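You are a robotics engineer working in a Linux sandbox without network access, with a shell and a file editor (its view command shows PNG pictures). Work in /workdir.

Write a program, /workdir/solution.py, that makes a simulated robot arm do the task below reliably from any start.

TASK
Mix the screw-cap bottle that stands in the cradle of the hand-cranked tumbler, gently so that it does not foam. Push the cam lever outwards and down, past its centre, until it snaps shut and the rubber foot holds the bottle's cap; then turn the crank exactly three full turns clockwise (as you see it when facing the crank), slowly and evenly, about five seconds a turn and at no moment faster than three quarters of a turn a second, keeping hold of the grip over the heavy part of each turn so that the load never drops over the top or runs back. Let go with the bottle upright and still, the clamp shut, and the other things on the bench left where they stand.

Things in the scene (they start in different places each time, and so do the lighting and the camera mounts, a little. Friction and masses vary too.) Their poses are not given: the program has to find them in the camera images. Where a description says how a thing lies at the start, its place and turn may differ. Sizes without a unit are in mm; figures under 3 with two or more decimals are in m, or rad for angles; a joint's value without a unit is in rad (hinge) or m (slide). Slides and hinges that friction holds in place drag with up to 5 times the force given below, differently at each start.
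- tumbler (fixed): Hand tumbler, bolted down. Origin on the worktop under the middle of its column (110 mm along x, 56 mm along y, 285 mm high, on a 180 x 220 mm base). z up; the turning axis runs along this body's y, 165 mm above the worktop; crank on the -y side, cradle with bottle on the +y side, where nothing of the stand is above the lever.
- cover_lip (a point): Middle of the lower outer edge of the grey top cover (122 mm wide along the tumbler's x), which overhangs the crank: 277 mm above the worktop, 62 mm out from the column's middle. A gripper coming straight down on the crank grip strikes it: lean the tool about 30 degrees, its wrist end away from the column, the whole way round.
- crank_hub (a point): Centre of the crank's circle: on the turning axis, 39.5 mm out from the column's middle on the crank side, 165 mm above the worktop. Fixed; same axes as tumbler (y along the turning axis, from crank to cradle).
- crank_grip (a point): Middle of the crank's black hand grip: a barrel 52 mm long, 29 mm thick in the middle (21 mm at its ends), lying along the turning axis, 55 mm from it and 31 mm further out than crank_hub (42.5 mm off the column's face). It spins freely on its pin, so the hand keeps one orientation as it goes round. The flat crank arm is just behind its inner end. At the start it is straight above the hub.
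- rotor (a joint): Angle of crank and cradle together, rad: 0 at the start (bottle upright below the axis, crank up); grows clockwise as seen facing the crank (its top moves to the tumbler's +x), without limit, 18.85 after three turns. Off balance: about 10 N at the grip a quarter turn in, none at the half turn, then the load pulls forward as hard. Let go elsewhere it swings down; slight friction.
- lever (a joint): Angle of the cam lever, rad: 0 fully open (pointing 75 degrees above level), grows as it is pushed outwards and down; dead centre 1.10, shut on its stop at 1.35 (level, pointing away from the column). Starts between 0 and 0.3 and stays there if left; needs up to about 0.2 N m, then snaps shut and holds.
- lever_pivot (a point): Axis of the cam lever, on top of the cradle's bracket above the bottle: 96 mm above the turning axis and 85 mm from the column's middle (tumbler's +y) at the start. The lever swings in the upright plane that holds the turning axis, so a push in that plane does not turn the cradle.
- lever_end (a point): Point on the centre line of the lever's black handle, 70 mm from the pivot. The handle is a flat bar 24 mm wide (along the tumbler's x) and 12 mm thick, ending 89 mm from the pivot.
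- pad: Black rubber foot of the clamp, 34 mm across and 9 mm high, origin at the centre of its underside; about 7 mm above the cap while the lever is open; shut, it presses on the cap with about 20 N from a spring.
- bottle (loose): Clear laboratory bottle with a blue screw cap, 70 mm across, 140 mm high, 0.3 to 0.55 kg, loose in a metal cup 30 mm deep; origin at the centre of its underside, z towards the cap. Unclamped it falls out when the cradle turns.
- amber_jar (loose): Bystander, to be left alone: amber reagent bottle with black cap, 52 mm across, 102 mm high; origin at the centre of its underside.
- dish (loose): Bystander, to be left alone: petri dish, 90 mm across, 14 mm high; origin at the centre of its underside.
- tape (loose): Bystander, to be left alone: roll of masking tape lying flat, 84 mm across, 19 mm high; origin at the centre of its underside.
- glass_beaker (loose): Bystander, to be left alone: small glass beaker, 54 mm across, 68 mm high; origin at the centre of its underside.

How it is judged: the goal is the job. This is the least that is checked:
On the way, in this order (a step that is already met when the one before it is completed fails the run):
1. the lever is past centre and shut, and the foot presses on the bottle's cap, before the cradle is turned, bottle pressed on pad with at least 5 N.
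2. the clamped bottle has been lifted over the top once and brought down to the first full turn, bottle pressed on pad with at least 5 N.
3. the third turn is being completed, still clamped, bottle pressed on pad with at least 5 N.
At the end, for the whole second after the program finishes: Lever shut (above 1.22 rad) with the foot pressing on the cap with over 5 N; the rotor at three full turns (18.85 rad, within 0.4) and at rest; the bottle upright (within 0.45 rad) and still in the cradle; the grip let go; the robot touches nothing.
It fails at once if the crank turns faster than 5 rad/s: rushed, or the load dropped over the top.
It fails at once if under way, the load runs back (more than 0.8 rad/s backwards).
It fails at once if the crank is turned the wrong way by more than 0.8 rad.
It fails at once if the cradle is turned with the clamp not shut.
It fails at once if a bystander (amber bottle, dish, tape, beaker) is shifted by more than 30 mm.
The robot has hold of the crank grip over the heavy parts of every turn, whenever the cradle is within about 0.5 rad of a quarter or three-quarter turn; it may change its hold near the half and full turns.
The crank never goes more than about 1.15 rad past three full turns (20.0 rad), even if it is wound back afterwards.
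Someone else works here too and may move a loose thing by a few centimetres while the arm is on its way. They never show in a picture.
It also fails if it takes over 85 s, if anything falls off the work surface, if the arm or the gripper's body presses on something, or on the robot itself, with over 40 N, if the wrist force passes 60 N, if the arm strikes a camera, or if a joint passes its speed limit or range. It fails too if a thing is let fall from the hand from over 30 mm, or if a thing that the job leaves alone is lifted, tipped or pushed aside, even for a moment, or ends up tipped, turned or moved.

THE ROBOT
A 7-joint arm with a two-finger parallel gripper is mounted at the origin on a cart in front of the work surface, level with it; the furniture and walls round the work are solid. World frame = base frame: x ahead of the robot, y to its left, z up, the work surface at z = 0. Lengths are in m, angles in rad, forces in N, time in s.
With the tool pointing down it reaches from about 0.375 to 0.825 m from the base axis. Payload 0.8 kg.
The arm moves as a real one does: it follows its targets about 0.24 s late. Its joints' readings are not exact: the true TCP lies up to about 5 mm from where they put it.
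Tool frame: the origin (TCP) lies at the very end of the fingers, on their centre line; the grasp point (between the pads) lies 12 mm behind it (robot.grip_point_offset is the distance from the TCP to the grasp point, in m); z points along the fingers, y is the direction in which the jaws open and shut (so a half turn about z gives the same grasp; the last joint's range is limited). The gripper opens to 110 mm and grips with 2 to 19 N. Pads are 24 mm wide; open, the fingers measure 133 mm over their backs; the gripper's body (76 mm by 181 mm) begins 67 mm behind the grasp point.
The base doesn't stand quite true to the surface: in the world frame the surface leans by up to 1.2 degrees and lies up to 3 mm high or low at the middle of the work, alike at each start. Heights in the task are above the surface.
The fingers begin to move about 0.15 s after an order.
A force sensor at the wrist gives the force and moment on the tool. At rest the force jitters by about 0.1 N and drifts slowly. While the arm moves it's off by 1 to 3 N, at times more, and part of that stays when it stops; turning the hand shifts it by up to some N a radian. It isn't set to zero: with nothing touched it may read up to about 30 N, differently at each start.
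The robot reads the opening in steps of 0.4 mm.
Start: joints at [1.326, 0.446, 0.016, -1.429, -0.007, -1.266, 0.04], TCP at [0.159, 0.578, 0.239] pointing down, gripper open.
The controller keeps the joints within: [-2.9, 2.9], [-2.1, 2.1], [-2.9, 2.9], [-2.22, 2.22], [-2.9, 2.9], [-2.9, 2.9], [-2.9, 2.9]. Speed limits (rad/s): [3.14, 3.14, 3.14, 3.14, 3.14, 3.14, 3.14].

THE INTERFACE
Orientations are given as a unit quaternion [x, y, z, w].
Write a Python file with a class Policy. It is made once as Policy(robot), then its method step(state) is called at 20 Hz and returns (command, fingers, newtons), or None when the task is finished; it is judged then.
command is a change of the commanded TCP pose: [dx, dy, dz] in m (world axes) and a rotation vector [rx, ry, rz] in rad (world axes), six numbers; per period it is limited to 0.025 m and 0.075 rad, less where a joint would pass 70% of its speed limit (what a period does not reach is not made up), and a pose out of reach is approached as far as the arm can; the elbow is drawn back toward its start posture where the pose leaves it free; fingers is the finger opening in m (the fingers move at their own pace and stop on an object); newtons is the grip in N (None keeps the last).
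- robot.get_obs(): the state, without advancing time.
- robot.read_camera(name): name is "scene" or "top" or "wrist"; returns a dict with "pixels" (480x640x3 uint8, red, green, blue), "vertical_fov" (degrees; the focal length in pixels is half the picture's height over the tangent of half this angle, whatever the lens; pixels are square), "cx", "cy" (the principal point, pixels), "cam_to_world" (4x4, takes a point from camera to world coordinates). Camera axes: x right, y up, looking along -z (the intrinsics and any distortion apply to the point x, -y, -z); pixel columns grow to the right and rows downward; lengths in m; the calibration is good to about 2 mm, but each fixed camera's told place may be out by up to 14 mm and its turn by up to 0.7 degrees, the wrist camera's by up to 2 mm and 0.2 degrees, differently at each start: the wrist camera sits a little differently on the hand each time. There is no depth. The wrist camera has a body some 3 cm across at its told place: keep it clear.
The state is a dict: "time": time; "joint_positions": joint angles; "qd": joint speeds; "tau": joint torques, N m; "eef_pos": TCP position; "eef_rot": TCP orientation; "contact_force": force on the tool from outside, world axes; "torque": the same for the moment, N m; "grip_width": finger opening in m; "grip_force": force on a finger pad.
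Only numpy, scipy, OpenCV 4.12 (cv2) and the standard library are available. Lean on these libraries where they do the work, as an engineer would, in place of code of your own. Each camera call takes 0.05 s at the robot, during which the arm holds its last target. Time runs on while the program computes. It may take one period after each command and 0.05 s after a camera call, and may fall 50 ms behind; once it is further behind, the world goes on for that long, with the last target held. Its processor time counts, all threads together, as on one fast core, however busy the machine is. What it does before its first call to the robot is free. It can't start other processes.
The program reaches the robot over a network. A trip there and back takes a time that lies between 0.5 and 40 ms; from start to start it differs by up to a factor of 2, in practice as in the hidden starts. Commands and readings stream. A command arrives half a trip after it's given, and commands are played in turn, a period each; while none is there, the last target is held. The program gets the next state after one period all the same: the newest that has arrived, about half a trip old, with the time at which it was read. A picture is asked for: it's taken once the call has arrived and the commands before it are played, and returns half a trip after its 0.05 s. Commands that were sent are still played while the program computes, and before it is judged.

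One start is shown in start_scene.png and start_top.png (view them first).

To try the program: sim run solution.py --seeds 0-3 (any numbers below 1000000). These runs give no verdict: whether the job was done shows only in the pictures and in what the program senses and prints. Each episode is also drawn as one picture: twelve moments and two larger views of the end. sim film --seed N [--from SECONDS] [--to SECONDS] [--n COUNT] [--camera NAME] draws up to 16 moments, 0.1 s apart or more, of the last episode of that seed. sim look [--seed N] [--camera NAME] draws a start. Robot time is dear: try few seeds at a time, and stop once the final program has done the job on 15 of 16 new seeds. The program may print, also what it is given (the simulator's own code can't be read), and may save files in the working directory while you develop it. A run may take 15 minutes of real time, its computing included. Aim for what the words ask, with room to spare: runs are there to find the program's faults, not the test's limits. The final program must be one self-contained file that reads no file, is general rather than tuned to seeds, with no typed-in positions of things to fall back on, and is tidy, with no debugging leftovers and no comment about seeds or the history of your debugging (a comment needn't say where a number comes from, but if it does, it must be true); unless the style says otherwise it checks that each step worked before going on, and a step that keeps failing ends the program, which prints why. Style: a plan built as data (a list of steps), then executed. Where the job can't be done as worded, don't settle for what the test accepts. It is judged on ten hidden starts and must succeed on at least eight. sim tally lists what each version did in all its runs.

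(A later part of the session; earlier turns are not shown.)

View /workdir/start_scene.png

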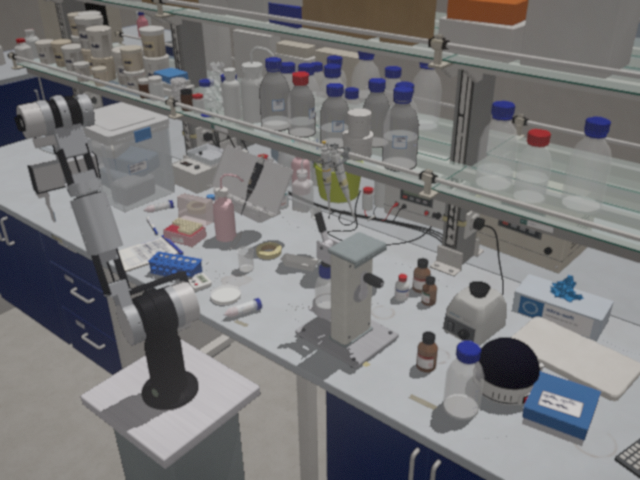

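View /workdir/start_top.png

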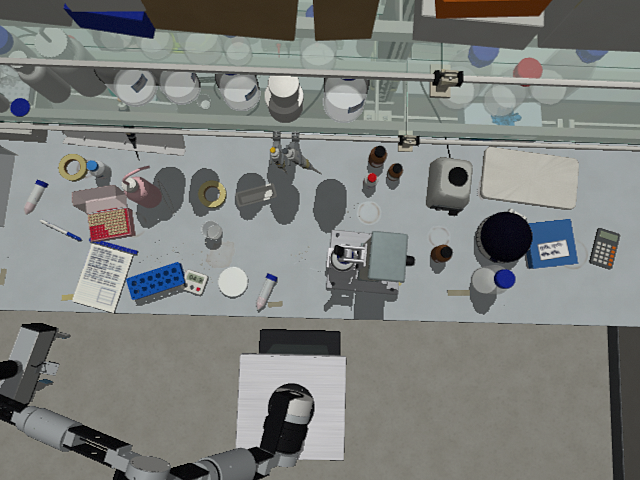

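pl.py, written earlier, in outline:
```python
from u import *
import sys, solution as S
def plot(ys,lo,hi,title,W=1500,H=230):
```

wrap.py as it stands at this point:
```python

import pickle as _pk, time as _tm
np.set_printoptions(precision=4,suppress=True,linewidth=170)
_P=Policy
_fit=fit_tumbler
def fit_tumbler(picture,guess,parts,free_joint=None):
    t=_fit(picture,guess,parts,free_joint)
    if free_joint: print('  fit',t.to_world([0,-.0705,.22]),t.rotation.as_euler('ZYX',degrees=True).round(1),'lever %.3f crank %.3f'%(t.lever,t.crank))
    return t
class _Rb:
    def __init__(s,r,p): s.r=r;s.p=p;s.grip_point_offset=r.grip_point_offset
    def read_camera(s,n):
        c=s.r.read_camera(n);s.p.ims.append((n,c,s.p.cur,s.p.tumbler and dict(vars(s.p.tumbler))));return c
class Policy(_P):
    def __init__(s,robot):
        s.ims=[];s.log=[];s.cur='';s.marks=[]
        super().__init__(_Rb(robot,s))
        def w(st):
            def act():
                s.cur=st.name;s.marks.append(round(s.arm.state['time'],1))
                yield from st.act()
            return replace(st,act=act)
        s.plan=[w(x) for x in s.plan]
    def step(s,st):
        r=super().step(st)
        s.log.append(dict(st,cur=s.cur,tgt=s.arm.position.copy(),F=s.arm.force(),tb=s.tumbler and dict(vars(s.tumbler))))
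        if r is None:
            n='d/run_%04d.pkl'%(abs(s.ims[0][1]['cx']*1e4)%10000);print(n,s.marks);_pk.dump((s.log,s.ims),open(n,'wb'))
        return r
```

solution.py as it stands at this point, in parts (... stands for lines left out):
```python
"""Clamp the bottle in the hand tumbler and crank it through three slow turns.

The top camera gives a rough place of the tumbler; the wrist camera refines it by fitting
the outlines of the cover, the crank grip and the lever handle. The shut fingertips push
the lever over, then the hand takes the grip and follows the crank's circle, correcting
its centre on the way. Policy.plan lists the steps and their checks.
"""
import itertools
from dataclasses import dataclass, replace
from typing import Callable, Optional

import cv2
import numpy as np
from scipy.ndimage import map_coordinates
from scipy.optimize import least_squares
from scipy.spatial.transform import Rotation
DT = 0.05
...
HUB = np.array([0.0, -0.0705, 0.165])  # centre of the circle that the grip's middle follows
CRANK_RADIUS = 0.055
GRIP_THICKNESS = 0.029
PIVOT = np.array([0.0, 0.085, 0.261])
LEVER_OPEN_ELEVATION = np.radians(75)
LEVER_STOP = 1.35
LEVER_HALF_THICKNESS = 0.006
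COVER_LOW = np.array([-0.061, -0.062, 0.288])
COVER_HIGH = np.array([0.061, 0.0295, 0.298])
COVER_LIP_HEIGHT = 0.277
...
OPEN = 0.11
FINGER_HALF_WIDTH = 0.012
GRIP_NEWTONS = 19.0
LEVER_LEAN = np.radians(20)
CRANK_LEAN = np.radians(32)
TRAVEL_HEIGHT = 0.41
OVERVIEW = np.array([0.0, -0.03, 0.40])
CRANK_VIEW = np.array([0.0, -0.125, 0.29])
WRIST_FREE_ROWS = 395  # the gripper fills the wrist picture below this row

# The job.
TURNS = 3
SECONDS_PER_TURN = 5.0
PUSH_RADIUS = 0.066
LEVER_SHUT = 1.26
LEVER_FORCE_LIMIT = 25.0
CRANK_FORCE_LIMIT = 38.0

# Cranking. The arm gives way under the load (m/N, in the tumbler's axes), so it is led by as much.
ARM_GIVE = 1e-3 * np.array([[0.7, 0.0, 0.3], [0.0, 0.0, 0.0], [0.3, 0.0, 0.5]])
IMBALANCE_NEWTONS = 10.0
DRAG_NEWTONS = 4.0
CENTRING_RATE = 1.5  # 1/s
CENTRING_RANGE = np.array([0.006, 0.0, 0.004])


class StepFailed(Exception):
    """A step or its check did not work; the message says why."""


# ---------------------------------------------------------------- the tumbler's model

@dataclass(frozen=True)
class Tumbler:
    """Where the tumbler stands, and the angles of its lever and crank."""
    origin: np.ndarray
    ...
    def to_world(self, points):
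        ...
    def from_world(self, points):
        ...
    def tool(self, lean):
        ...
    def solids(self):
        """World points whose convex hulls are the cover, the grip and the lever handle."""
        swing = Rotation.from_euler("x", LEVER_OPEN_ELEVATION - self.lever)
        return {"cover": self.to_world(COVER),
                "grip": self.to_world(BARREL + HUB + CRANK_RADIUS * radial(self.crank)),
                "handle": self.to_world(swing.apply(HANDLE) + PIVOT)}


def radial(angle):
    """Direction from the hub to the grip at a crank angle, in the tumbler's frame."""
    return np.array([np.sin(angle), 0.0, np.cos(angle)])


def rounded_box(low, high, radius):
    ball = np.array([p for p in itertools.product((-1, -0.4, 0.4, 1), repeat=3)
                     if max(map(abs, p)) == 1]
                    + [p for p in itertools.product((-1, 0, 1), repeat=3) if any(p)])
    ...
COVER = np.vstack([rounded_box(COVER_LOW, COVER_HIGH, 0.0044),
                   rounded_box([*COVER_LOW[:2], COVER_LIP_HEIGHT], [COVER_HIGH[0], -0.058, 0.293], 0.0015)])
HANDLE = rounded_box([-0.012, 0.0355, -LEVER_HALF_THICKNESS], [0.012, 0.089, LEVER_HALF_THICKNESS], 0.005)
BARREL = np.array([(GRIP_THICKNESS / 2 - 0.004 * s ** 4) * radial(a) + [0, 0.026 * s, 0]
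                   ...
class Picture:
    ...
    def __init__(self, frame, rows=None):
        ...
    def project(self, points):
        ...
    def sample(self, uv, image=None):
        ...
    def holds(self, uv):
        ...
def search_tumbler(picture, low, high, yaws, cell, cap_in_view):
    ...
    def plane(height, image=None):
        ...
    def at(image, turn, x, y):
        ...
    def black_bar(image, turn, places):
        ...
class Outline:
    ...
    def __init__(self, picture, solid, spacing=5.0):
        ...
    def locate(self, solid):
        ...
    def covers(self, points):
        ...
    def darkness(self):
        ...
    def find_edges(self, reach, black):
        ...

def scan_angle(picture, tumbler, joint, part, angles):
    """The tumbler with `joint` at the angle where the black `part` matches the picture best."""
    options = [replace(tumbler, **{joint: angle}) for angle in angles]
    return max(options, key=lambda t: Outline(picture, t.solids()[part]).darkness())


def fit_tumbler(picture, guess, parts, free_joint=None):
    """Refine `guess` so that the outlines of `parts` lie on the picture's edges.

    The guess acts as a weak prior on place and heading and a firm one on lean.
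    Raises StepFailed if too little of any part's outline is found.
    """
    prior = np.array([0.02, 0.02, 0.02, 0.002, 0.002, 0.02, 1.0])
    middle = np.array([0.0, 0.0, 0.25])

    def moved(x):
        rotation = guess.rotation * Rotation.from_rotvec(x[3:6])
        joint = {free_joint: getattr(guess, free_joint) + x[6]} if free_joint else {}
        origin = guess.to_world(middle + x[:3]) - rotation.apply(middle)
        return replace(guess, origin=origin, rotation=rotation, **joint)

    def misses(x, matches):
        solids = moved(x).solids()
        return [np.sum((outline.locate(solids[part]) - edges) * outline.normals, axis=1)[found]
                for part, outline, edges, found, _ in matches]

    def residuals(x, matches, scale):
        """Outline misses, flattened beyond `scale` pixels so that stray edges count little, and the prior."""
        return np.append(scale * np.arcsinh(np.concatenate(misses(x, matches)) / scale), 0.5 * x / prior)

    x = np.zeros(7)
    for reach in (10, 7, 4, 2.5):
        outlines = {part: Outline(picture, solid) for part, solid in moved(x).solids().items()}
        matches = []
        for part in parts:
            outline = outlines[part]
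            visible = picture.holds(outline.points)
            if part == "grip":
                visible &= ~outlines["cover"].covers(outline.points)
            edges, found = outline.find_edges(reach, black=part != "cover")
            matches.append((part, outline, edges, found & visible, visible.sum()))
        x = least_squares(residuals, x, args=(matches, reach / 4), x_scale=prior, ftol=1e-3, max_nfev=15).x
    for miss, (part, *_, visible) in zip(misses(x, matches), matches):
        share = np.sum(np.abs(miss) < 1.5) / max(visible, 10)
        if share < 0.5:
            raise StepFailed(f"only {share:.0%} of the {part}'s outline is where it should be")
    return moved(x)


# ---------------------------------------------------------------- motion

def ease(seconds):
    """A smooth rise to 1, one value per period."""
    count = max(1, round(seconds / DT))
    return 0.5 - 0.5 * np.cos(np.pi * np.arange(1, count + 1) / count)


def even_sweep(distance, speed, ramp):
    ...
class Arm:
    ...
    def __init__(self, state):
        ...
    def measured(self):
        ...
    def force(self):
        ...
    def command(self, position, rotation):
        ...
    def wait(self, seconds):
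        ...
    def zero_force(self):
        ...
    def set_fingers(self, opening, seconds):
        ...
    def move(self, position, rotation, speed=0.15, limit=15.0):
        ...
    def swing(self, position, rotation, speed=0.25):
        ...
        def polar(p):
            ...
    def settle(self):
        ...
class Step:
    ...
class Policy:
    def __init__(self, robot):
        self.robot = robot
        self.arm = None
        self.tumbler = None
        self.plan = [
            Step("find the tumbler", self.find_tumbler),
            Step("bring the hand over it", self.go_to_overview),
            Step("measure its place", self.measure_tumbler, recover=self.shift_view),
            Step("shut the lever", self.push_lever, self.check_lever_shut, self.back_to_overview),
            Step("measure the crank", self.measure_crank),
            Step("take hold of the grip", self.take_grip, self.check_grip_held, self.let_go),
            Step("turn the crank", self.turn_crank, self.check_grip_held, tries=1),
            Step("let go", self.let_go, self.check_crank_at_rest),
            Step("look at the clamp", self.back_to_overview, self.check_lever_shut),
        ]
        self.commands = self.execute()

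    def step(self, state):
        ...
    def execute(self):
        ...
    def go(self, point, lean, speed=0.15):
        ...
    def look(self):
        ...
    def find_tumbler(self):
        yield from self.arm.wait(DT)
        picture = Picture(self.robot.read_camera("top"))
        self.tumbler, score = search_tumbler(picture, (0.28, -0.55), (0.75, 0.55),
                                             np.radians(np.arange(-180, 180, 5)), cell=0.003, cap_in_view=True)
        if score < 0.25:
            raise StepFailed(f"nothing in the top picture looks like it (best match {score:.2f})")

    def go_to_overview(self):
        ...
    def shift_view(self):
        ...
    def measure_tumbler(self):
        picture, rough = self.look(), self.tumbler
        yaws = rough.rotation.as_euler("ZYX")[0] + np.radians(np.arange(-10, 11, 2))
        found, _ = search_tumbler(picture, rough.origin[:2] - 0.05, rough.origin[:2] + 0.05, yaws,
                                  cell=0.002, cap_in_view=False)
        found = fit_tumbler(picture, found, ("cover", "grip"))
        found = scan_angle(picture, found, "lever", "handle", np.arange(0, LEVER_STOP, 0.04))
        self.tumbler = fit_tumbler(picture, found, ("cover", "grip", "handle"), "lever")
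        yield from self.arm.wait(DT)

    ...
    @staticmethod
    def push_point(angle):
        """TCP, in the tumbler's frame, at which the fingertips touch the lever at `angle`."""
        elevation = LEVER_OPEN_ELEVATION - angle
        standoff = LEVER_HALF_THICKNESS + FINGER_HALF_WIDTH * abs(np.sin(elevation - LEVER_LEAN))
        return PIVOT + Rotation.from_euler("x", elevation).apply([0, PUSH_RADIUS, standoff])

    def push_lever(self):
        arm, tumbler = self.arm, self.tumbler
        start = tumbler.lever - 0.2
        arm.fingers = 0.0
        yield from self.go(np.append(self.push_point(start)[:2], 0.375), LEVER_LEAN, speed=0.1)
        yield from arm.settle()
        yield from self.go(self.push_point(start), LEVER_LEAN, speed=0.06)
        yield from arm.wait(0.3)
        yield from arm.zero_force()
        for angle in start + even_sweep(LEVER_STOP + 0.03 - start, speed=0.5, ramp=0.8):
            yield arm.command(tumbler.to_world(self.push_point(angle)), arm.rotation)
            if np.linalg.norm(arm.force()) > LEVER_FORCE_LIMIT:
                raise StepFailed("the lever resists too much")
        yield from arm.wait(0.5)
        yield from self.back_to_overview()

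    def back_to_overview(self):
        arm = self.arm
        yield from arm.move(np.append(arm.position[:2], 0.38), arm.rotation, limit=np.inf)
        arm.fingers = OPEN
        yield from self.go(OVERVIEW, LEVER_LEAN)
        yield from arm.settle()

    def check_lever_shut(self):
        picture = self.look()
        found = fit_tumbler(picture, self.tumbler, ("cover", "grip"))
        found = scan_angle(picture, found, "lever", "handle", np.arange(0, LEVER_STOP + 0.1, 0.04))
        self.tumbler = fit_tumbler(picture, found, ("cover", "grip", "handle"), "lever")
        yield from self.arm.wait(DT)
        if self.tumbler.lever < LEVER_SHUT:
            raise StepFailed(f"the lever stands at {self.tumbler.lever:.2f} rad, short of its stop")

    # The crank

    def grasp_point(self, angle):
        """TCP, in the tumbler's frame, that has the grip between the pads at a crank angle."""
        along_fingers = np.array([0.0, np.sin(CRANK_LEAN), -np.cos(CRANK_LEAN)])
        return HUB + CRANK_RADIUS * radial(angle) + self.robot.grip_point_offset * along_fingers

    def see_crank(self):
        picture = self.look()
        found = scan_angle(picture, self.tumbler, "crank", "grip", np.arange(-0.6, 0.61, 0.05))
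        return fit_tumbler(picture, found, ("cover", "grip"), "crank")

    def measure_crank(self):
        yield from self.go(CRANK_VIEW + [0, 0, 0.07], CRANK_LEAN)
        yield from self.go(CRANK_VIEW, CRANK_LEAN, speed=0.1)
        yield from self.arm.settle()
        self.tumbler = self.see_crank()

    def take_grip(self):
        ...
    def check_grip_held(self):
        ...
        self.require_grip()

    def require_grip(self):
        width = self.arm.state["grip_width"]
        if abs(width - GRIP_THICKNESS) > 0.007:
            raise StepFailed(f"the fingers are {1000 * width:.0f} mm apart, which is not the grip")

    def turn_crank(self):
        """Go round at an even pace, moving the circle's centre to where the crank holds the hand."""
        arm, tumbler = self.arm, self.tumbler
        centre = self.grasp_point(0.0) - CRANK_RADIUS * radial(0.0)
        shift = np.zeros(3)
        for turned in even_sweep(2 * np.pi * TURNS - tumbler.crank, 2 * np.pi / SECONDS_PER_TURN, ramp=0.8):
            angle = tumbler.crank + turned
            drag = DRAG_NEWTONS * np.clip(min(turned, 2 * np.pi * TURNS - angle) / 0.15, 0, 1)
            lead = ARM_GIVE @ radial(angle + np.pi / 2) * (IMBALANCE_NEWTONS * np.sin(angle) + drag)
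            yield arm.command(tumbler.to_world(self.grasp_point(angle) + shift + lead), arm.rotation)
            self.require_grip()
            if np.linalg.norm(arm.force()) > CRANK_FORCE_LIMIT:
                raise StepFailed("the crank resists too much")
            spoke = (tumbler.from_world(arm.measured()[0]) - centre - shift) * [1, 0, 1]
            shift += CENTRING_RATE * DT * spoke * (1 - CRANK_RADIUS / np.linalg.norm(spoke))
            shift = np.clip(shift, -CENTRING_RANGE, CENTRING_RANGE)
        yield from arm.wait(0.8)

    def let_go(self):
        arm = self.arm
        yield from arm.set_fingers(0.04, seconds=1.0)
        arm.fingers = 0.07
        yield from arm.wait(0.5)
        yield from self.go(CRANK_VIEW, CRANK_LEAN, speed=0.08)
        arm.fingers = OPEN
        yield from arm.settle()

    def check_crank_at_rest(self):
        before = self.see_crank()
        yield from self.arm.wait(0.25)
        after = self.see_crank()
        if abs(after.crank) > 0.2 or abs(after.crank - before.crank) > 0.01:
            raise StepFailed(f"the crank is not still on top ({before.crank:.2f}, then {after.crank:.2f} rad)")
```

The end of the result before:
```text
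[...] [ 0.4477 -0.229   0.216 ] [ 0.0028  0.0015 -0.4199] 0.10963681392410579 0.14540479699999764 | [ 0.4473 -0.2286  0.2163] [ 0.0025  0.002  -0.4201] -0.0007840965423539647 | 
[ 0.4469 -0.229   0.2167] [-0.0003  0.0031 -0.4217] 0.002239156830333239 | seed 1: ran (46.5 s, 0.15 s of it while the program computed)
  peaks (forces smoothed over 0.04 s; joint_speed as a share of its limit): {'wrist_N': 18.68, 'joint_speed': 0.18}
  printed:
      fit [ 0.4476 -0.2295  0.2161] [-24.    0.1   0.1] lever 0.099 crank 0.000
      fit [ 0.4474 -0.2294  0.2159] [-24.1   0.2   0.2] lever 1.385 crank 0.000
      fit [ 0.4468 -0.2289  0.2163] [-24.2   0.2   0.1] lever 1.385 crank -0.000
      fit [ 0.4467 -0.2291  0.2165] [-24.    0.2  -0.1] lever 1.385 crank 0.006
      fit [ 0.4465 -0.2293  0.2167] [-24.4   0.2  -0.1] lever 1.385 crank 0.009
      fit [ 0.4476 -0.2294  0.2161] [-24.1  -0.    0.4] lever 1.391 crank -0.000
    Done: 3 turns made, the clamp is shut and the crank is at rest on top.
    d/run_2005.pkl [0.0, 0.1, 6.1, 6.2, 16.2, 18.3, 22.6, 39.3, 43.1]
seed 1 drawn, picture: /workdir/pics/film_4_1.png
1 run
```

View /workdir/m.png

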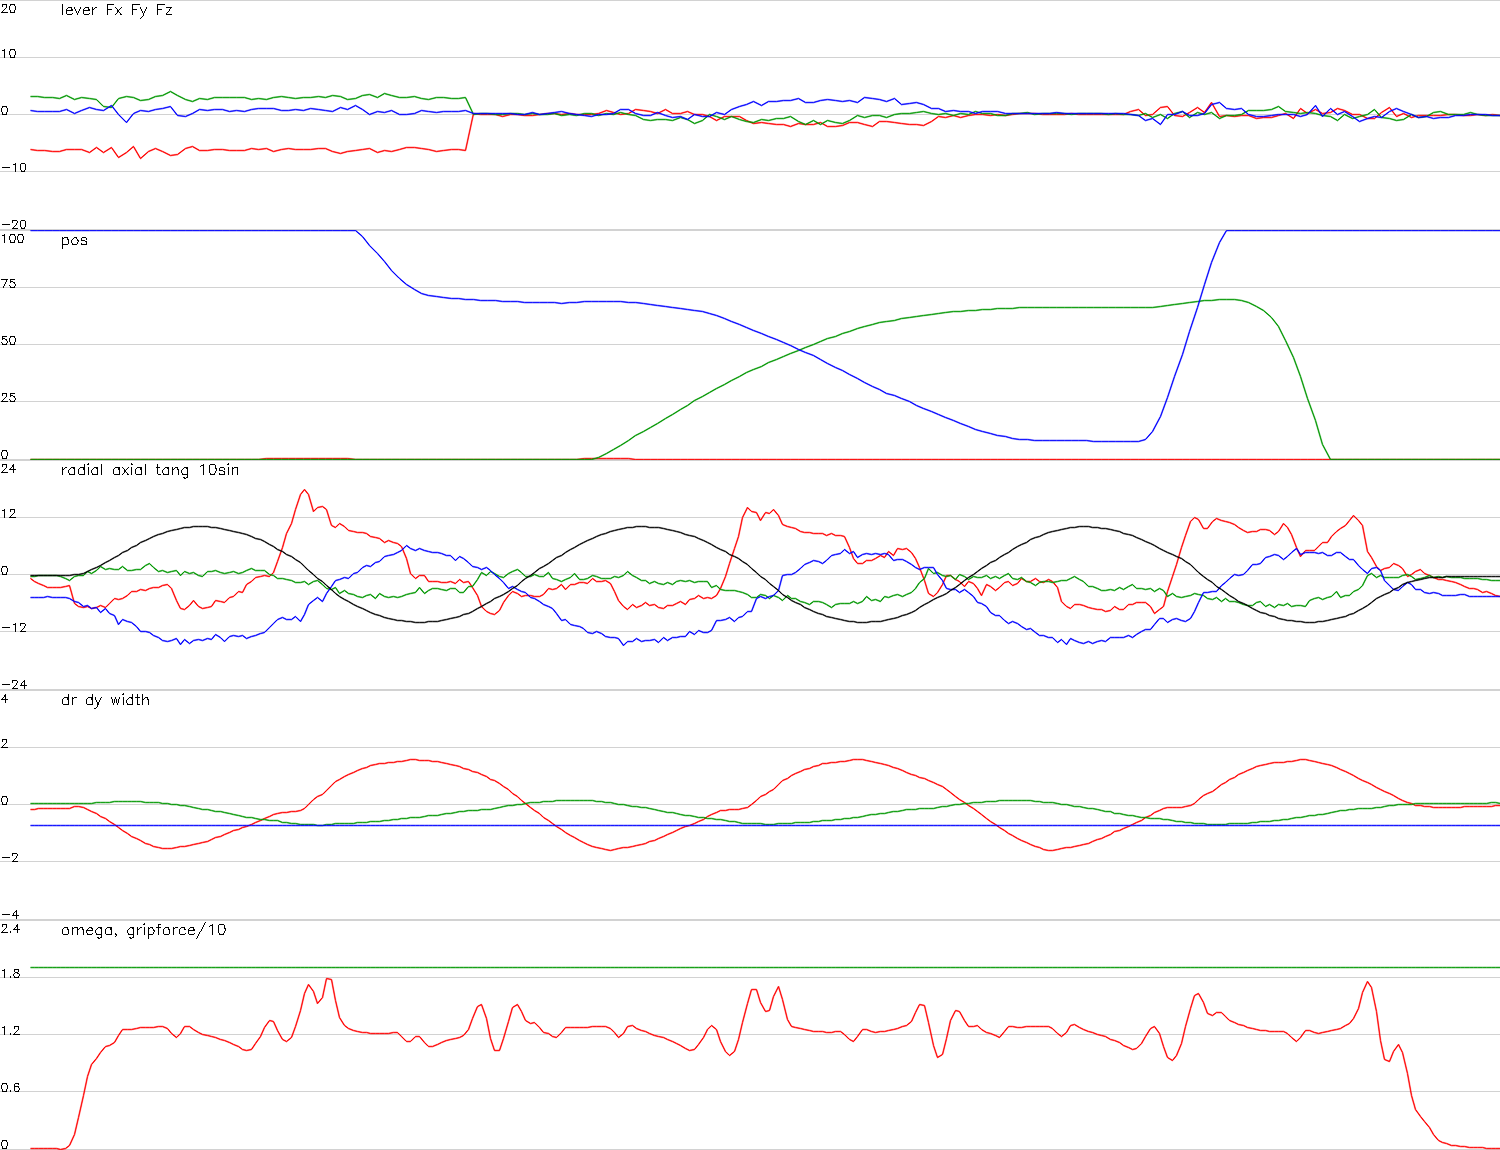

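```bash
cd /workdir; cat > st.py <<'E'
from pl import *
import glob,os
fs=sorted(glob.glob('d/run_*.pkl'),key=os.path.getmtime)[-int(sys.argv[1]):]
o=[]
for f in fs:
    log,ims=pickle.load(open(f,'rb'))
    try:L,P,F,a,T,Fr,Ft=crank(log)
    except Exception: print(f,'no crank');continue
    w=np.gradient(a,T);mid=(a>.5)&(a<18.3);A=np.linalg.lstsq(np.c_[np.sin(a),a*0+1][mid],-Ft[mid],rcond=None)[0]
    dr=np.hypot(P[:,0],P[:,2])*1e3-55
    cs=[np.linalg.lstsq(np.c_[np.sin(a),np.cos(a),a*0+1][m],dr[m],rcond=None)[0][:2].round(1) for m in (a<6.28,a>12.5)]
    LF=np.array([l['F'] for l in log if l['cur']=='shut the lever'][70:]);q=np.array([l['joint_positions'] for l in log]);W=[l['grip_width']*1e3 for l in L]
    print(f[2:-4],'end %.2f w %.2f..%.2f Fr %.0f Fmax %.0f load'%(a[-1],w[mid].min(),w.max(),abs(Fr).max(),np.linalg.norm(F,axis=1).max()),A.round(1),'centre',*cs,'width %.1f..%.1f leverF %.1f q4 %.2f q7 %.2f'%(min(W),max(W),np.linalg.norm(LF[10:],axis=1).max(),q[:,3].min(),q[:,6].max()))
    o.append(np.hstack([plot([Fr,F[:,1],Ft],-24,24,f,900,170),plot([w],0,2.4,'omega',900,170)]))
cv2.imwrite('m.png',np.vstack(o))
E
for s in 25 17 11 23 20; do sim run dev.py --seeds $s; done; python3 st.py 5
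```

View /workdir/m.png

```text
seed 25: ran (51.03 s, 0.45 s of it while the program computed)
  peaks (forces smoothed over 0.04 s; joint_speed as a share of its limit): {'wrist_N': 15.38, 'joint_speed': 0.23}
  printed:
      fit [ 0.4108 -0.4192  0.2168] [-44.   -0.   -0.1] lever -0.003 crank 0.000
      fit [ 0.4105 -0.419   0.2168] [-43.9   0.2   0.1] lever 1.387 crank 0.000
      fit [ 0.411  -0.4181  0.2164] [-43.5   0.1  -0.1] lever 1.387 crank -0.015
      fit [ 0.4107 -0.4182  0.2166] [-43.8   0.1  -0.2] lever 1.387 crank -0.061
      fit [ 0.4108 -0.4183  0.2168] [-43.7   0.2  -0.2] lever 1.387 crank -0.064
    look at the clamp, try 1 of 3: only 42% of the grip's outline is where it should be
    look at the clamp, try 2 of 3: only 46% of the grip's outline is where it should be
    look at the clamp, try 3 of 3: only 36% of the grip's outline is where it should be
    Stopped: could not look at the clamp.
    d/run_2005.pkl [0.0, 0.1, 6.8, 6.9, 17.3, 19.4, 23.7, 40.4, 44.1, 46.1, 47.9]
seed 25 drawn, picture: /workdir/pics/film_5_25.png
1 run
seed 17: ran (40.78 s, 0.38 s of it while the program computed)
  peaks (forces smoothed over 0.04 s; joint_speed as a share of its limit): {'wrist_N': 6.84, 'joint_speed': 0.24}
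  printed:
      fit [ 0.4129 -0.365   0.2168] [-8.4  0.4  0.1] lever 0.148 crank 0.000
    shut the lever, try 1 of 3: only 39% of the handle's outline is where it should be
    shut the lever, try 2 of 3: only 8% of the grip's outline is where it should be
    shut the lever, try 3 of 3: only 8% of the grip's outline is where it should be
    Stopped: could not shut the lever.
    d/run_2005.pkl [0.0, 0.1, 6.0, 6.2, 17.8, 29.5]
seed 17 drawn, picture: /workdir/pics/film_6_17.png
1 run
seed 11: ran (47.45 s, 0.5 s of it while the program computed)
  peaks (forces smoothed over 0.04 s; joint_speed as a share of its limit): {'wrist_N': 20.19, 'joint_speed': 0.23}
  printed:
      fit [ 0.3838 -0.3072  0.2149] [-51.3   0.    0.1] lever 0.239 crank 0.000
      fit [ 0.3833 -0.3069  0.2153] [-51.2   0.    0.2] lever 1.378 crank 0.000
      fit [ 0.3831 -0.3074  0.2171] [-51.3   0.    0. ] lever 1.378 crank -0.011
      fit [ 0.3832 -0.3073  0.217 ] [-51.6   0.1  -0.1] lever 1.378 crank -0.011
      fit [ 0.3835 -0.3074  0.2169] [-51.8   0.1  -0.1] lever 1.378 crank -0.014
      fit [ 0.3834 -0.3071  0.2156] [-51.2  -0.1   0.4] lever 1.386 crank -0.011
    Done: 3 turns made, the clamp is shut and the crank is at rest on top.
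    d/run_2005.pkl [0.0, 0.1, 6.9, 7.0, 17.2, 19.3, 23.6, 40.2, 44.0]
seed 11 drawn, picture: /workdir/pics/film_7_11.png
1 run
seed 23: ran (46.28 s, 0.49 s of it while the program computed)
  peaks (forces smoothed over 0.04 s; joint_speed as a share of its limit): {'wrist_N': 16.49, 'joint_speed': 0.22}
  printed:
      fit [ 0.5181 -0.2048  0.2165] [-0.8  0.4  0. ] lever 0.208 crank 0.000
      fit [ 0.5182 -0.2047  0.2164] [-0.8  0.5  0.2] lever 1.375 crank 0.000
      fit [ 0.5179 -0.2045  0.2165] [-1.   0.5  0.1] lever 1.375 crank 0.003
      fit [ 0.5178 -0.2045  0.2163] [-0.9  0.6 -0. ] lever 1.375 crank -0.001
      fit [ 0.5178 -0.2044  0.2163] [-0.9  0.6 -0. ] lever 1.375 crank -0.000
      fit [ 0.518  -0.2046  0.216 ] [-0.7  0.8  0.2] lever 1.373 crank 0.003
    Done: 3 turns made, the clamp is shut and the crank is at rest on top.
    d/run_2005.pkl [0.0, 0.1, 5.8, 6.0, 16.0, 18.1, 22.4, 39.1, 42.9]
seed 23 drawn, picture: /workdir/pics/film_8_23.png
1 run
seed 20: ran (50.28 s, 0.45 s of it while the program computed)
  peaks (forces smoothed over 0.04 s; joint_speed as a share of its limit): {'wrist_N': 25.63, 'joint_speed': 0.22}
  printed:
      fit [ 0.3806 -0.184   0.2167] [-23.3   0.2  -0.1] lever 0.171 crank 0.000
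      fit [ 0.3806 -0.1839  0.2167] [-23.1   0.4   0. ] lever 1.362 crank 0.000
      fit [ 0.3799 -0.1835  0.2169] [-23.    0.4  -0.1] lever 1.362 crank 0.000
      fit [ 0.3798 -0.1837  0.2172] [-22.8   0.3  -0.2] lever 1.362 crank 0.084
      fit [ 0.3797 -0.1838  0.2173] [-23.    0.4  -0.2] lever 1.362 crank 0.084
    look at the clamp, try 1 of 3: only 6% of the grip's outline is where it should be
    look at the clamp, try 2 of 3: only 6% of the grip's outline is where it should be
    look at the clamp, try 3 of 3: only 3% of the grip's outline is where it should be
    Stopped: could not look at the clamp.
    d/run_2005.pkl [0.0, 0.1, 6.3, 6.4, 16.6, 18.7, 23.0, 39.6, 43.4, 45.4, 47.2]
seed 20 drawn, picture: /workdir/pics/film_9_20.png
1 run
run_2005 end 18.83 w 0.90..2.10 Fr 26 Fmax 26 load [10.3  3.1] centre [0.2 1. ] [0.3 2.3] width 28.3..28.3 leverF 7.1 q4 -2.08 q7 1.81
```

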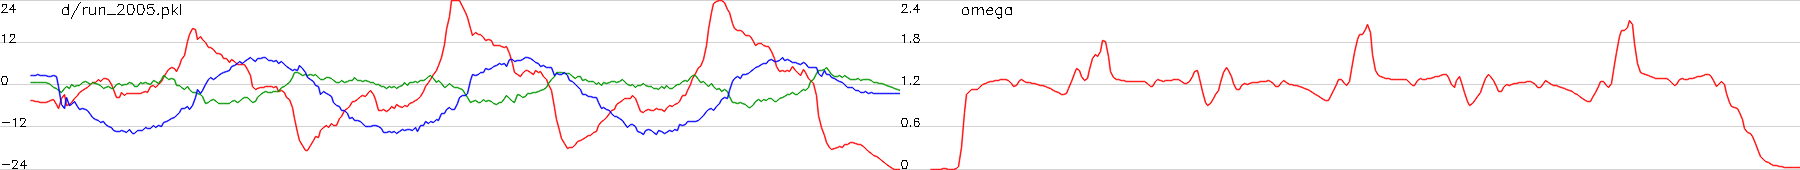

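```bash
cd /workdir; cp d/run_2005.pkl d/s20.pkl; sed -i "s/s.ims\[0\]\[1\]\['cx'\]\*1e4/s.ims[0][1]['cam_to_world'][0,3]*1e7/" wrap.py; sim film --seed 17 --from 8.5 --to 16 --n 16 --camera wrist; python3 - <<'E'
from pl import *
log,ims=pickle.load(open('d/s20.pkl','rb'))
t=S.Tumbler(**log[-1]['tb'])
for l in log[::8]:
    if l['cur'] in('take hold of the grip','let go') or (l['cur']=='shut the lever' and l['time']>9): print(l['cur'][:6],round(l['time'],1),(t.from_world(l['eef_pos'])*1e3).round(1),(t.rotation.inv().apply(l['eef_pos']-l['tgt'])*1e3).round(1),t.rotation.inv().apply(l['F']).round(1),round(l['grip_width'],4))
E
```

```text
picture: /workdir/pics/part_1_17.png
shut t 9.4 [  1.4  83.6 330.4] [ 0.1 -0.9  1.7] [ 4.4 -7.3 -1. ] 0.0004
shut t 9.8 [  1.6  83.7 328.7] [ 0.3 -0.8  0. ] [ 0.1  0.1 -0.1] 0.0004
shut t 10.2 [  1.6  84.7 328.3] [ 0.3 -5.8 -0. ] [-0.4 -0.1 -0.4] 0.0004
shut t 10.6 [  2.1  92.7 327.5] [  0.7 -12.3   2.4] [ 0.3  0.2 -0. ] 0.0004
shut t 11.0 [  1.6 108.  324.1] [  0.1 -10.9   5.6] [ 0.4 -0.3 -0.7] 0.0004
shut t 11.4 [  1.7 121.2 316. ] [ 0.2 -9.9  7.2] [-0.5 -1.   0.2] 0.0004
shut t 11.8 [  1.9 132.1 305.3] [ 0.3 -8.7  8.8] [-1.3 -2.3  0.4] 0.0004
shut t 12.2 [  2.2 142.  292.8] [ 0.6 -4.9  8.4] [ 0.3 -1.6  0.2] 0.0004
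shut t 12.6 [  1.7 147.9 281.6] [ 0.  -2.3  7.6] [-0.2  0.1 -0.3] 0.0004
shut t 13.0 [  1.7 150.6 271.4] [-0.  -0.8  4.1] [-0.  -0.1  0.1] 0.0004
shut t 13.4 [  2.  151.4 268.2] [ 0.3 -0.   1.3] [-1.8 -1.8  4.2] 0.0004
shut t 13.8 [  2.2 151.4 268.1] [ 0.5 -0.   0. ] [-1.7 -1.5  6.6] 0.0004
shut t 14.2 [ -1.8 150.8 276.5] [ -3.   -0.4 -60.1] [-0.9 -0.2 -1.6] 0.0004
shut t 14.6 [  0.6 150.9 352.2] [ -0.3   0.6 -31.5] [-0.5 -0.5 -0.9] 0.0004
shut t 15.0 [ -0.  141.4 382.1] [-0.9 46.2 -6.4] [ 0.2  0.7 -0. ] 0.0287
shut t 15.4 [  1.5  68.2 390.2] [ 0.8 63.  -6.4] [0.4 0.2 0.9] 0.0856
shut t 15.8 [  0.3 -10.4 399.7] [-0.3 19.8 -0. ] [-0.1 -0.7 -0.4] 0.1096
shut t 16.2 [  0.4 -32.1 399.9] [-0.1 -1.9  0.2] [-0.1  0.2 -0.7] 0.11
take h 19.1 [   0.2 -124.1  287.6] [-0.1 -7.2 10.3] [-0.2  0.2 -0.7] 0.0886
take h 19.5 [  -0.3 -113.3  271.5] [ -0.5 -17.   20.5] [-0.3 -0.4 -1.3] 0.06
take h 19.9 [ -0.1 -90.3 245.7] [ -0.2 -15.3  22. ] [-0.3  0.2  0. ] 0.06
take h 20.3 [ -0.3 -71.1 220.5] [-0.3 -6.6 10. ] [-0.2  0.6 -1.3] 0.06
take h 20.7 [ -0.3 -64.5 212.1] [-0.3 -0.1  1.8] [ 0.  -0.5 -1.5] 0.06
take h 21.1 [ -0.2 -63.3 211.5] [-0.2  1.2  1.2] [ 0.1 -0.  -1.1] 0.06
take h 21.5 [ -0.2 -64.2 211.2] [-0.2  0.2  0.9] [-0.3  0.4 -0.1] 0.0581
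take h 21.9 [ -0.3 -64.4 210.9] [-0.3  0.   0.6] [-0.3  0.1  0. ] 0.042
take h 22.3 [ -0.1 -64.4 211.3] [-0.1 -0.   1.1] [ 0.6  0.3 -1.9] 0.0283
take h 22.7 [ -0.1 -64.4 211.4] [-0.1 -0.   1.1] [ 2.3  0.3 -3.6] 0.0283
let go 39.9 [ -0.9 -64.4 213.3] [-0.9  0.   0.4] [ -2.3  -2.6 -25.6] 0.0283
let go 40.3 [  5.5 -64.1 218.4] [5.5 0.3 5.5] [ 0.2 -0.1  0.2] 0.0336
let go 40.7 [  0.4 -64.3 214.8] [0.4 0.1 1.9] [-0.3  0.2 -0.1] 0.0393
let go 41.1 [ -0.2 -64.4 214.4] [-0.2  0.   1.5] [-0.2  0.1  0.2] 0.0688
let go 41.5 [ -2.7 -64.6 215.1] [ -2.7  13.8 -15.7] [ 0.1  0.6 -0.6] 0.0699
let go 41.9 [ -0.5 -86.1 242.3] [ -0.5  21.5 -25.6] [-0.  -0.4  0.6] 0.0699
let go 42.3 [   0.  -114.   277.1] [  0.   10.8 -12.6] [-0.7  0.4 -0.8] 0.0699
let go 42.7 [  -0.5 -125.   290.4] [-0.5 -0.   0.4] [-0.5  0.3 -0.1] 0.0844
let go 43.1 [  -0.5 -125.6  291.3] [0. 0. 0.] [-0.   0.2  0.2] 0.1096
```

View /workdir/pics/part_1_17.png

View /workdir/pics/film_6_17.png

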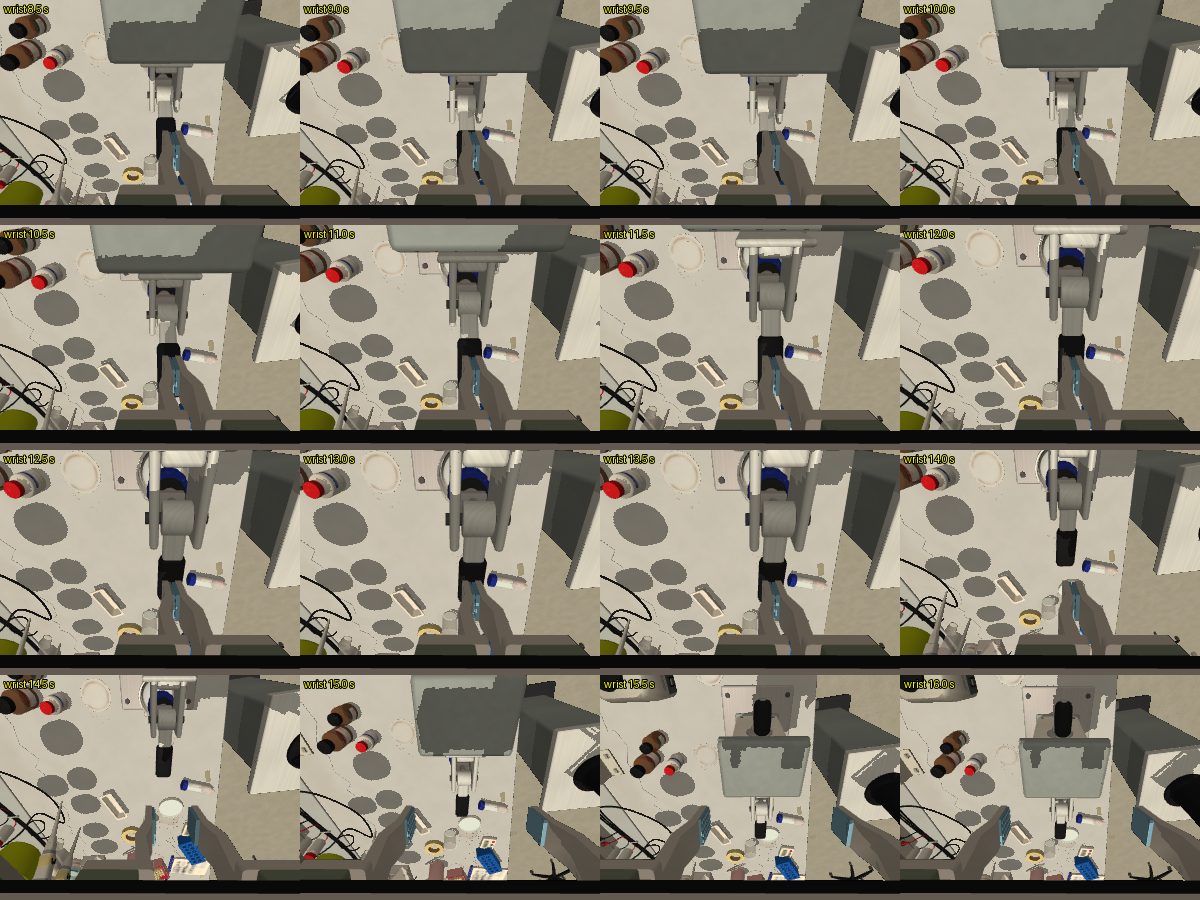

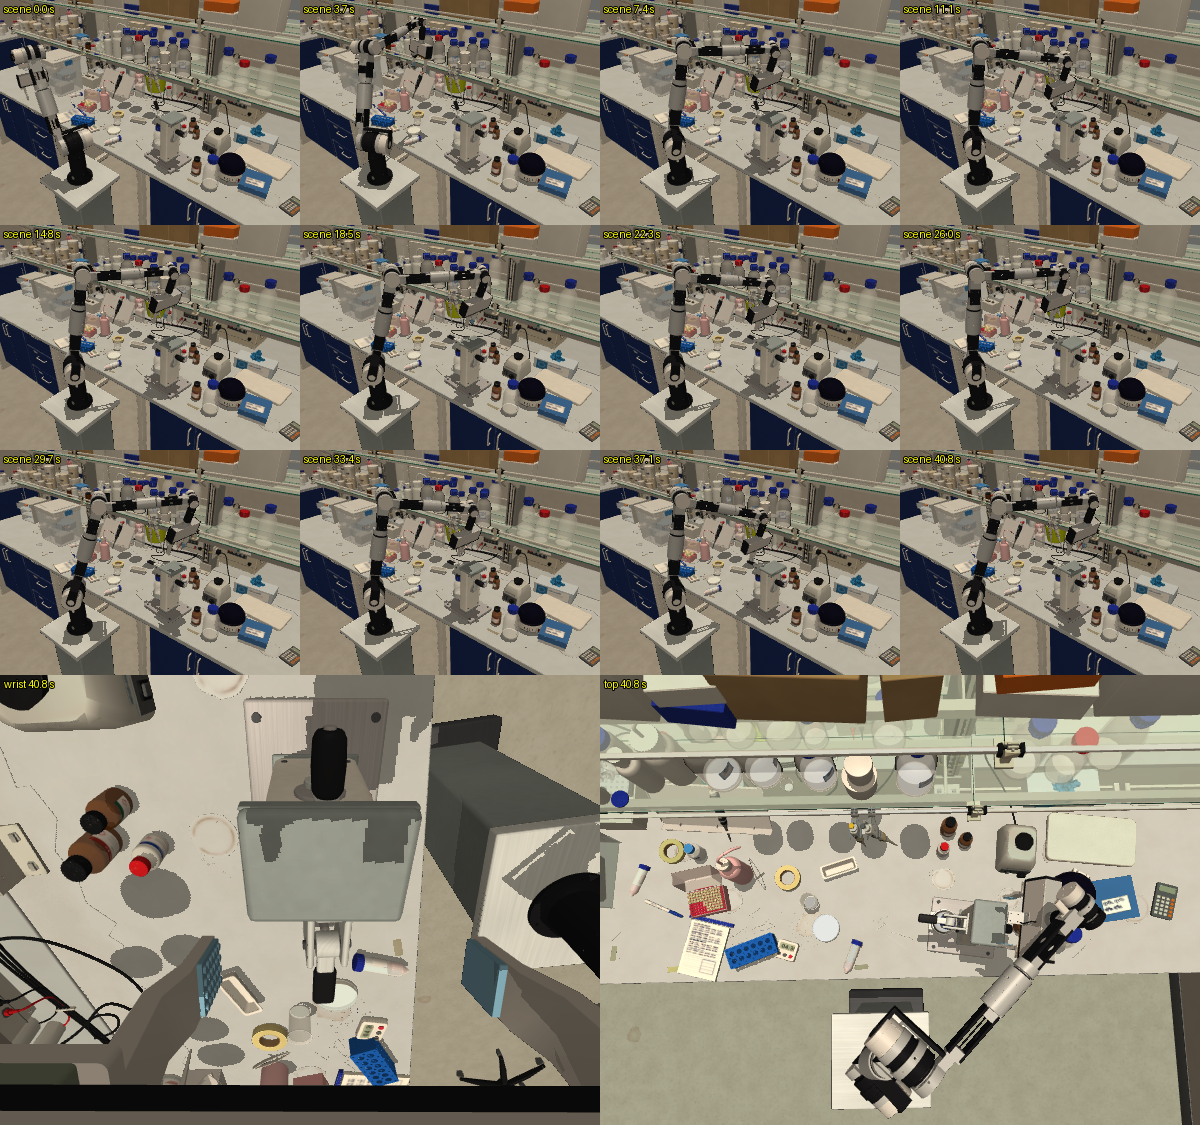

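```bash
cd /workdir; python3 - <<'E'
s=open('solution.py').read()
def rep(a,b):
    global s
    assert s.count(a)==1,a
    s=s.replace(a,b)
def cut(a,b,new):
    global s
    i=s.index(a);j=s.index(b,i) if b else len(s);s=s[:i]+new+s[j:]
rep('''circle, correcting
its centre on the way. Policy''','''circle, yielding to
forces across it. Policy''')
cut("CENTRING_RATE","\n\n\nclass StepFailed",'''YIELD_RATE = 0.00025  # m/s per N across the crank's path
YIELD_RANGE = np.array([0.008, 0.004, 0.006])''')
rep("LEVER_SHUT = 1.26\n","PUSH_END = 1.30  # well past dead centre, yet short of pressing the lever on its stop\nLEVER_SHUT = 1.27\n")
cut("        return {\"cover\"","\n\n\ndef radial",'''        spin = Rotation.from_euler("y", self.crank)
        return {"cover": self.to_world(COVER),
                "grip": self.to_world(BARREL + HUB + CRANK_RADIUS * radial(self.crank)),
                "handle": self.to_world(spin.apply(swing.apply(HANDLE) + PIVOT - HUB) + HUB)}''')
rep("def fit_tumbler(picture, guess, parts, free_joint=None):","def fit_tumbler(picture, guess, parts):")
rep("on place and heading and","on place, heading and joint angles, and")
rep("0.02, 1.0])","0.02, 1.0, 0.2])")
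rep('''        joint = {free_joint: getattr(guess, free_joint) + x[6]} if free_joint else {}
''','')
rep("replace(guess, origin=origin, rotation=rotation, **joint)","Tumbler(origin, rotation, guess.lever + x[6], guess.crank + x[7])")
rep("np.zeros(7)","np.zeros(len(prior))")
rep('''

# ---------------------------------------------------------------- motion''','''

def see_crank(picture, guess):
    """The tumbler's place and crank angle, from the cover and the grip."""
    guess = scan_angle(picture, guess, "crank", "grip", np.arange(-0.6, 0.61, 0.03))
    return fit_tumbler(picture, guess, ("cover", "grip"))


def see_lever(picture, guess):
    """The tumbler's place and both its angles, from the cover, the grip and the handle."""
    guess = scan_angle(picture, see_crank(picture, guess), "lever", "handle",
                       np.arange(0, LEVER_STOP + 0.1, 0.04))
    return fit_tumbler(picture, guess, ("cover", "grip", "handle"))


# ---------------------------------------------------------------- motion''')
cut('''        found = fit_tumbler(picture, found, ("cover", "grip"))''',"        yield from self.arm.wait(DT)",'''        self.tumbler = see_lever(picture, found)
''')
cut("    def push_lever","    def back_to_overview",'''    def push_lever(self):
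        arm, tumbler = self.arm, self.tumbler
        start, end = tumbler.lever - 0.2, self.push_end
        self.push_end += 0.05  # should the lever not snap, the next try goes deeper
        arm.fingers = 0.0
        yield from self.go(np.append(self.push_point(start)[:2], 0.375), LEVER_LEAN, speed=0.1)
        yield from arm.settle()
        yield from self.go(self.push_point(start), LEVER_LEAN, speed=0.06)
        yield from arm.wait(0.3)
        yield from arm.zero_force()
        for angle in start + even_sweep(end - start, speed=0.5, ramp=0.8):
            yield arm.command(tumbler.to_world(self.push_point(angle)), arm.rotation)
            if np.linalg.norm(arm.force()) > LEVER_FORCE_LIMIT:
                raise StepFailed("the lever resists too much")
        yield from arm.wait(0.4)
        yield from arm.move(arm.position + [0, 0, 0.012], arm.rotation, speed=0.02, limit=np.inf)
        yield from self.back_to_overview()

''')
rep("        self.tumbler = None\n","        self.tumbler = None\n        self.push_end = PUSH_END\n")
cut('''        picture = self.look()
        found = fit_tumbler(picture, self.tumbler''',"        yield from self.arm.wait(DT)",'''        self.tumbler = see_lever(self.look(), self.tumbler)
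''')
cut("    def see_crank(self)","    def measure_crank","")
s=s.replace("self.see_crank()","see_crank(self.look(), self.tumbler)")
cut("    def turn_crank","    def let_go",'''    def turn_crank(self):
        """Go round at an even pace, then stay on top until the hand no longer strains at the grip."""
        tumbler, end = self.tumbler, 2 * np.pi * TURNS
        shift, sideways = np.zeros(3), []
        for turned in even_sweep(end - tumbler.crank, 2 * np.pi / SECONDS_PER_TURN, ramp=0.8):
            angle = tumbler.crank + turned
            drag = DRAG_NEWTONS * min(1.0, turned / 0.15, (end - angle) / 0.15)
            lead = ARM_GIVE @ radial(angle + np.pi / 2) * (IMBALANCE_NEWTONS * np.sin(angle) + drag)
            shift = yield from self.follow_grip(self.grasp_point(angle) + lead, shift)
            sideways.append(tumbler.from_world(self.arm.measured()[0])[0])
        above_hub = (min(sideways) + max(sideways)) / 2
        for _ in range(round(1.5 / DT)):
            shift[0] += 0.15 * (above_hub - shift[0])
            shift = yield from self.follow_grip(self.grasp_point(0.0), shift)

    def follow_grip(self, point, shift):
        """One period at `point` + `shift`. Returns the shift, moved with the force across the crank's path."""
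        arm, tumbler = self.arm, self.tumbler
        yield arm.command(tumbler.to_world(point + shift), arm.rotation)
        self.require_grip()
        force = tumbler.rotation.inv().apply(arm.force())
        if np.linalg.norm(force) > CRANK_FORCE_LIMIT:
            raise StepFailed("the crank resists too much")
        x, _, z = tumbler.from_world(arm.measured()[0]) - self.grasp_point(0.0) + CRANK_RADIUS * radial(0.0)
        tangent = radial(np.arctan2(x, z) + np.pi / 2)
        across = force - tangent * (force @ tangent)
        return np.clip(shift + YIELD_RATE * DT * across, -YIELD_RANGE, YIELD_RANGE)

''')
open('solution.py','w').write(s)
w=open('wrap.py').read()
w=w.replace("parts,free_joint=None)","parts)").replace("parts,free_joint)","parts)").replace("if free_joint: print('  fit'","if len(parts)==3 or picture.pose[2,3]<.45: print('  fit'")
open('wrap.py','w').write(w)
E
rm d/run_*; cat solution.py wrap.py > dev.py; for s in 20 17 25; do sim run dev.py --seeds $s; done; python3 st.py 3
```

View /workdir/m.png

```text
seed 20: ran (47.94 s, 0.68 s of it while the program computed)
  peaks (forces smoothed over 0.04 s; joint_speed as a share of its limit): {'wrist_N': 14.69, 'joint_speed': 0.23}
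  printed:
      fit [ 0.3806 -0.184   0.2166] [-23.3   0.2  -0.1] lever 0.185 crank -0.002
      fit [ 0.3806 -0.1839  0.2167] [-23.2   0.3  -0. ] lever 1.359 crank 0.004
      fit [ 0.3799 -0.1837  0.217 ] [-23.    0.3  -0.1] lever 1.359 crank 0.005
      fit [ 0.3794 -0.1845  0.2177] [-22.9   0.3  -0.3] lever 1.359 crank 0.003
      fit [ 0.3796 -0.1842  0.2175] [-23.1   0.3  -0.2] lever 1.359 crank 0.001
      fit [ 0.3806 -0.1839  0.2168] [-23.2   0.4   0.1] lever 1.359 crank -0.003
    Done: 3 turns made, the clamp is shut and the crank is at rest on top.
    d/run_7449.pkl [0.0, 0.1, 6.3, 6.4, 16.9, 19.1, 23.4, 40.7, 44.5]
seed 20 drawn, picture: /workdir/pics/film_10_20.png
1 run
seed 17: ran (52.82 s, 0.48 s of it while the program computed)
  peaks (forces smoothed over 0.04 s; joint_speed as a share of its limit): {'wrist_N': 29.48, 'joint_speed': 0.24}
  printed:
      fit [ 0.413  -0.365   0.2169] [-8.4  0.3  0.1] lever 0.565 crank -0.001
    shut the lever, try 1 of 3: the hand met something on its way
      fit [ 0.4129 -0.3651  0.217 ] [-8.4  0.5  0.1] lever 1.382 crank -0.002
      fit [ 0.413  -0.3639  0.216 ] [-8.3  0.5 -0. ] lever 1.382 crank -0.002
      fit [ 0.4129 -0.3641  0.216 ] [-8.5  0.5 -0.1] lever 1.382 crank 0.004
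      fit [ 0.413 -0.364  0.216] [-8.4  0.5 -0.1] lever 1.382 crank 0.003
      fit [ 0.4128 -0.365   0.2169] [-8.3  0.5  0.1] lever 1.375 crank 0.005
    Done: 3 turns made, the clamp is shut and the crank is at rest on top.
    d/run_4063.pkl [0.0, 0.1, 6.0, 6.2, 11.7, 21.8, 23.9, 28.3, 45.6, 49.4]
seed 17 drawn, picture: /workdir/pics/film_11_17.png
1 run
seed 25: ran (48.58 s, 0.57 s of it while the program computed)
  peaks (forces smoothed over 0.04 s; joint_speed as a share of its limit): {'wrist_N': 15.94, 'joint_speed': 0.23}
  printed:
      fit [ 0.4107 -0.4192  0.2168] [-44.   -0.   -0.1] lever -0.004 crank 0.000
      fit [ 0.4107 -0.4192  0.217 ] [-44.   -0.    0.1] lever 1.390 crank 0.002
      fit [ 0.411  -0.4183  0.2164] [-44.   -0.1  -0. ] lever 1.390 crank -0.005
      fit [ 0.4108 -0.4184  0.2166] [-44.   -0.1  -0.1] lever 1.390 crank -0.011
      fit [ 0.4106 -0.4185  0.2168] [-44.1  -0.   -0.2] lever 1.390 crank -0.006
      fit [ 0.4106 -0.4193  0.2168] [-44.   -0.1  -0.1] lever 1.381 crank -0.005
    Done: 3 turns made, the clamp is shut and the crank is at rest on top.
    d/run_4907.pkl [0.0, 0.1, 6.8, 6.9, 17.5, 19.6, 24.0, 41.4, 45.1]
seed 25 drawn, picture: /workdir/pics/film_12_25.png
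1 run
run_7449 end 18.85 w 0.92..1.89 Fr 11 Fmax 15 load [10.6  3. ] centre [0.1 0.9] [0.1 0.9] width 28.3..28.3 leverF 3.1 q4 -2.09 q7 1.81
run_4063 end 18.85 w 1.00..1.95 Fr 9 Fmax 13 load [9.6 1.3] centre [-0.1  0.3] [-0.1  0.2] width 28.3..28.3 leverF 4.7 q4 -1.68 q7 1.24
run_4907 end 18.81 w 0.92..1.73 Fr 12 Fmax 16 load [9.9 3.2] centre [-2.  -0.6] [-2.1 -0.7] width 28.3..28.3 leverF 3.4 q4 -1.72 q7 1.80
```

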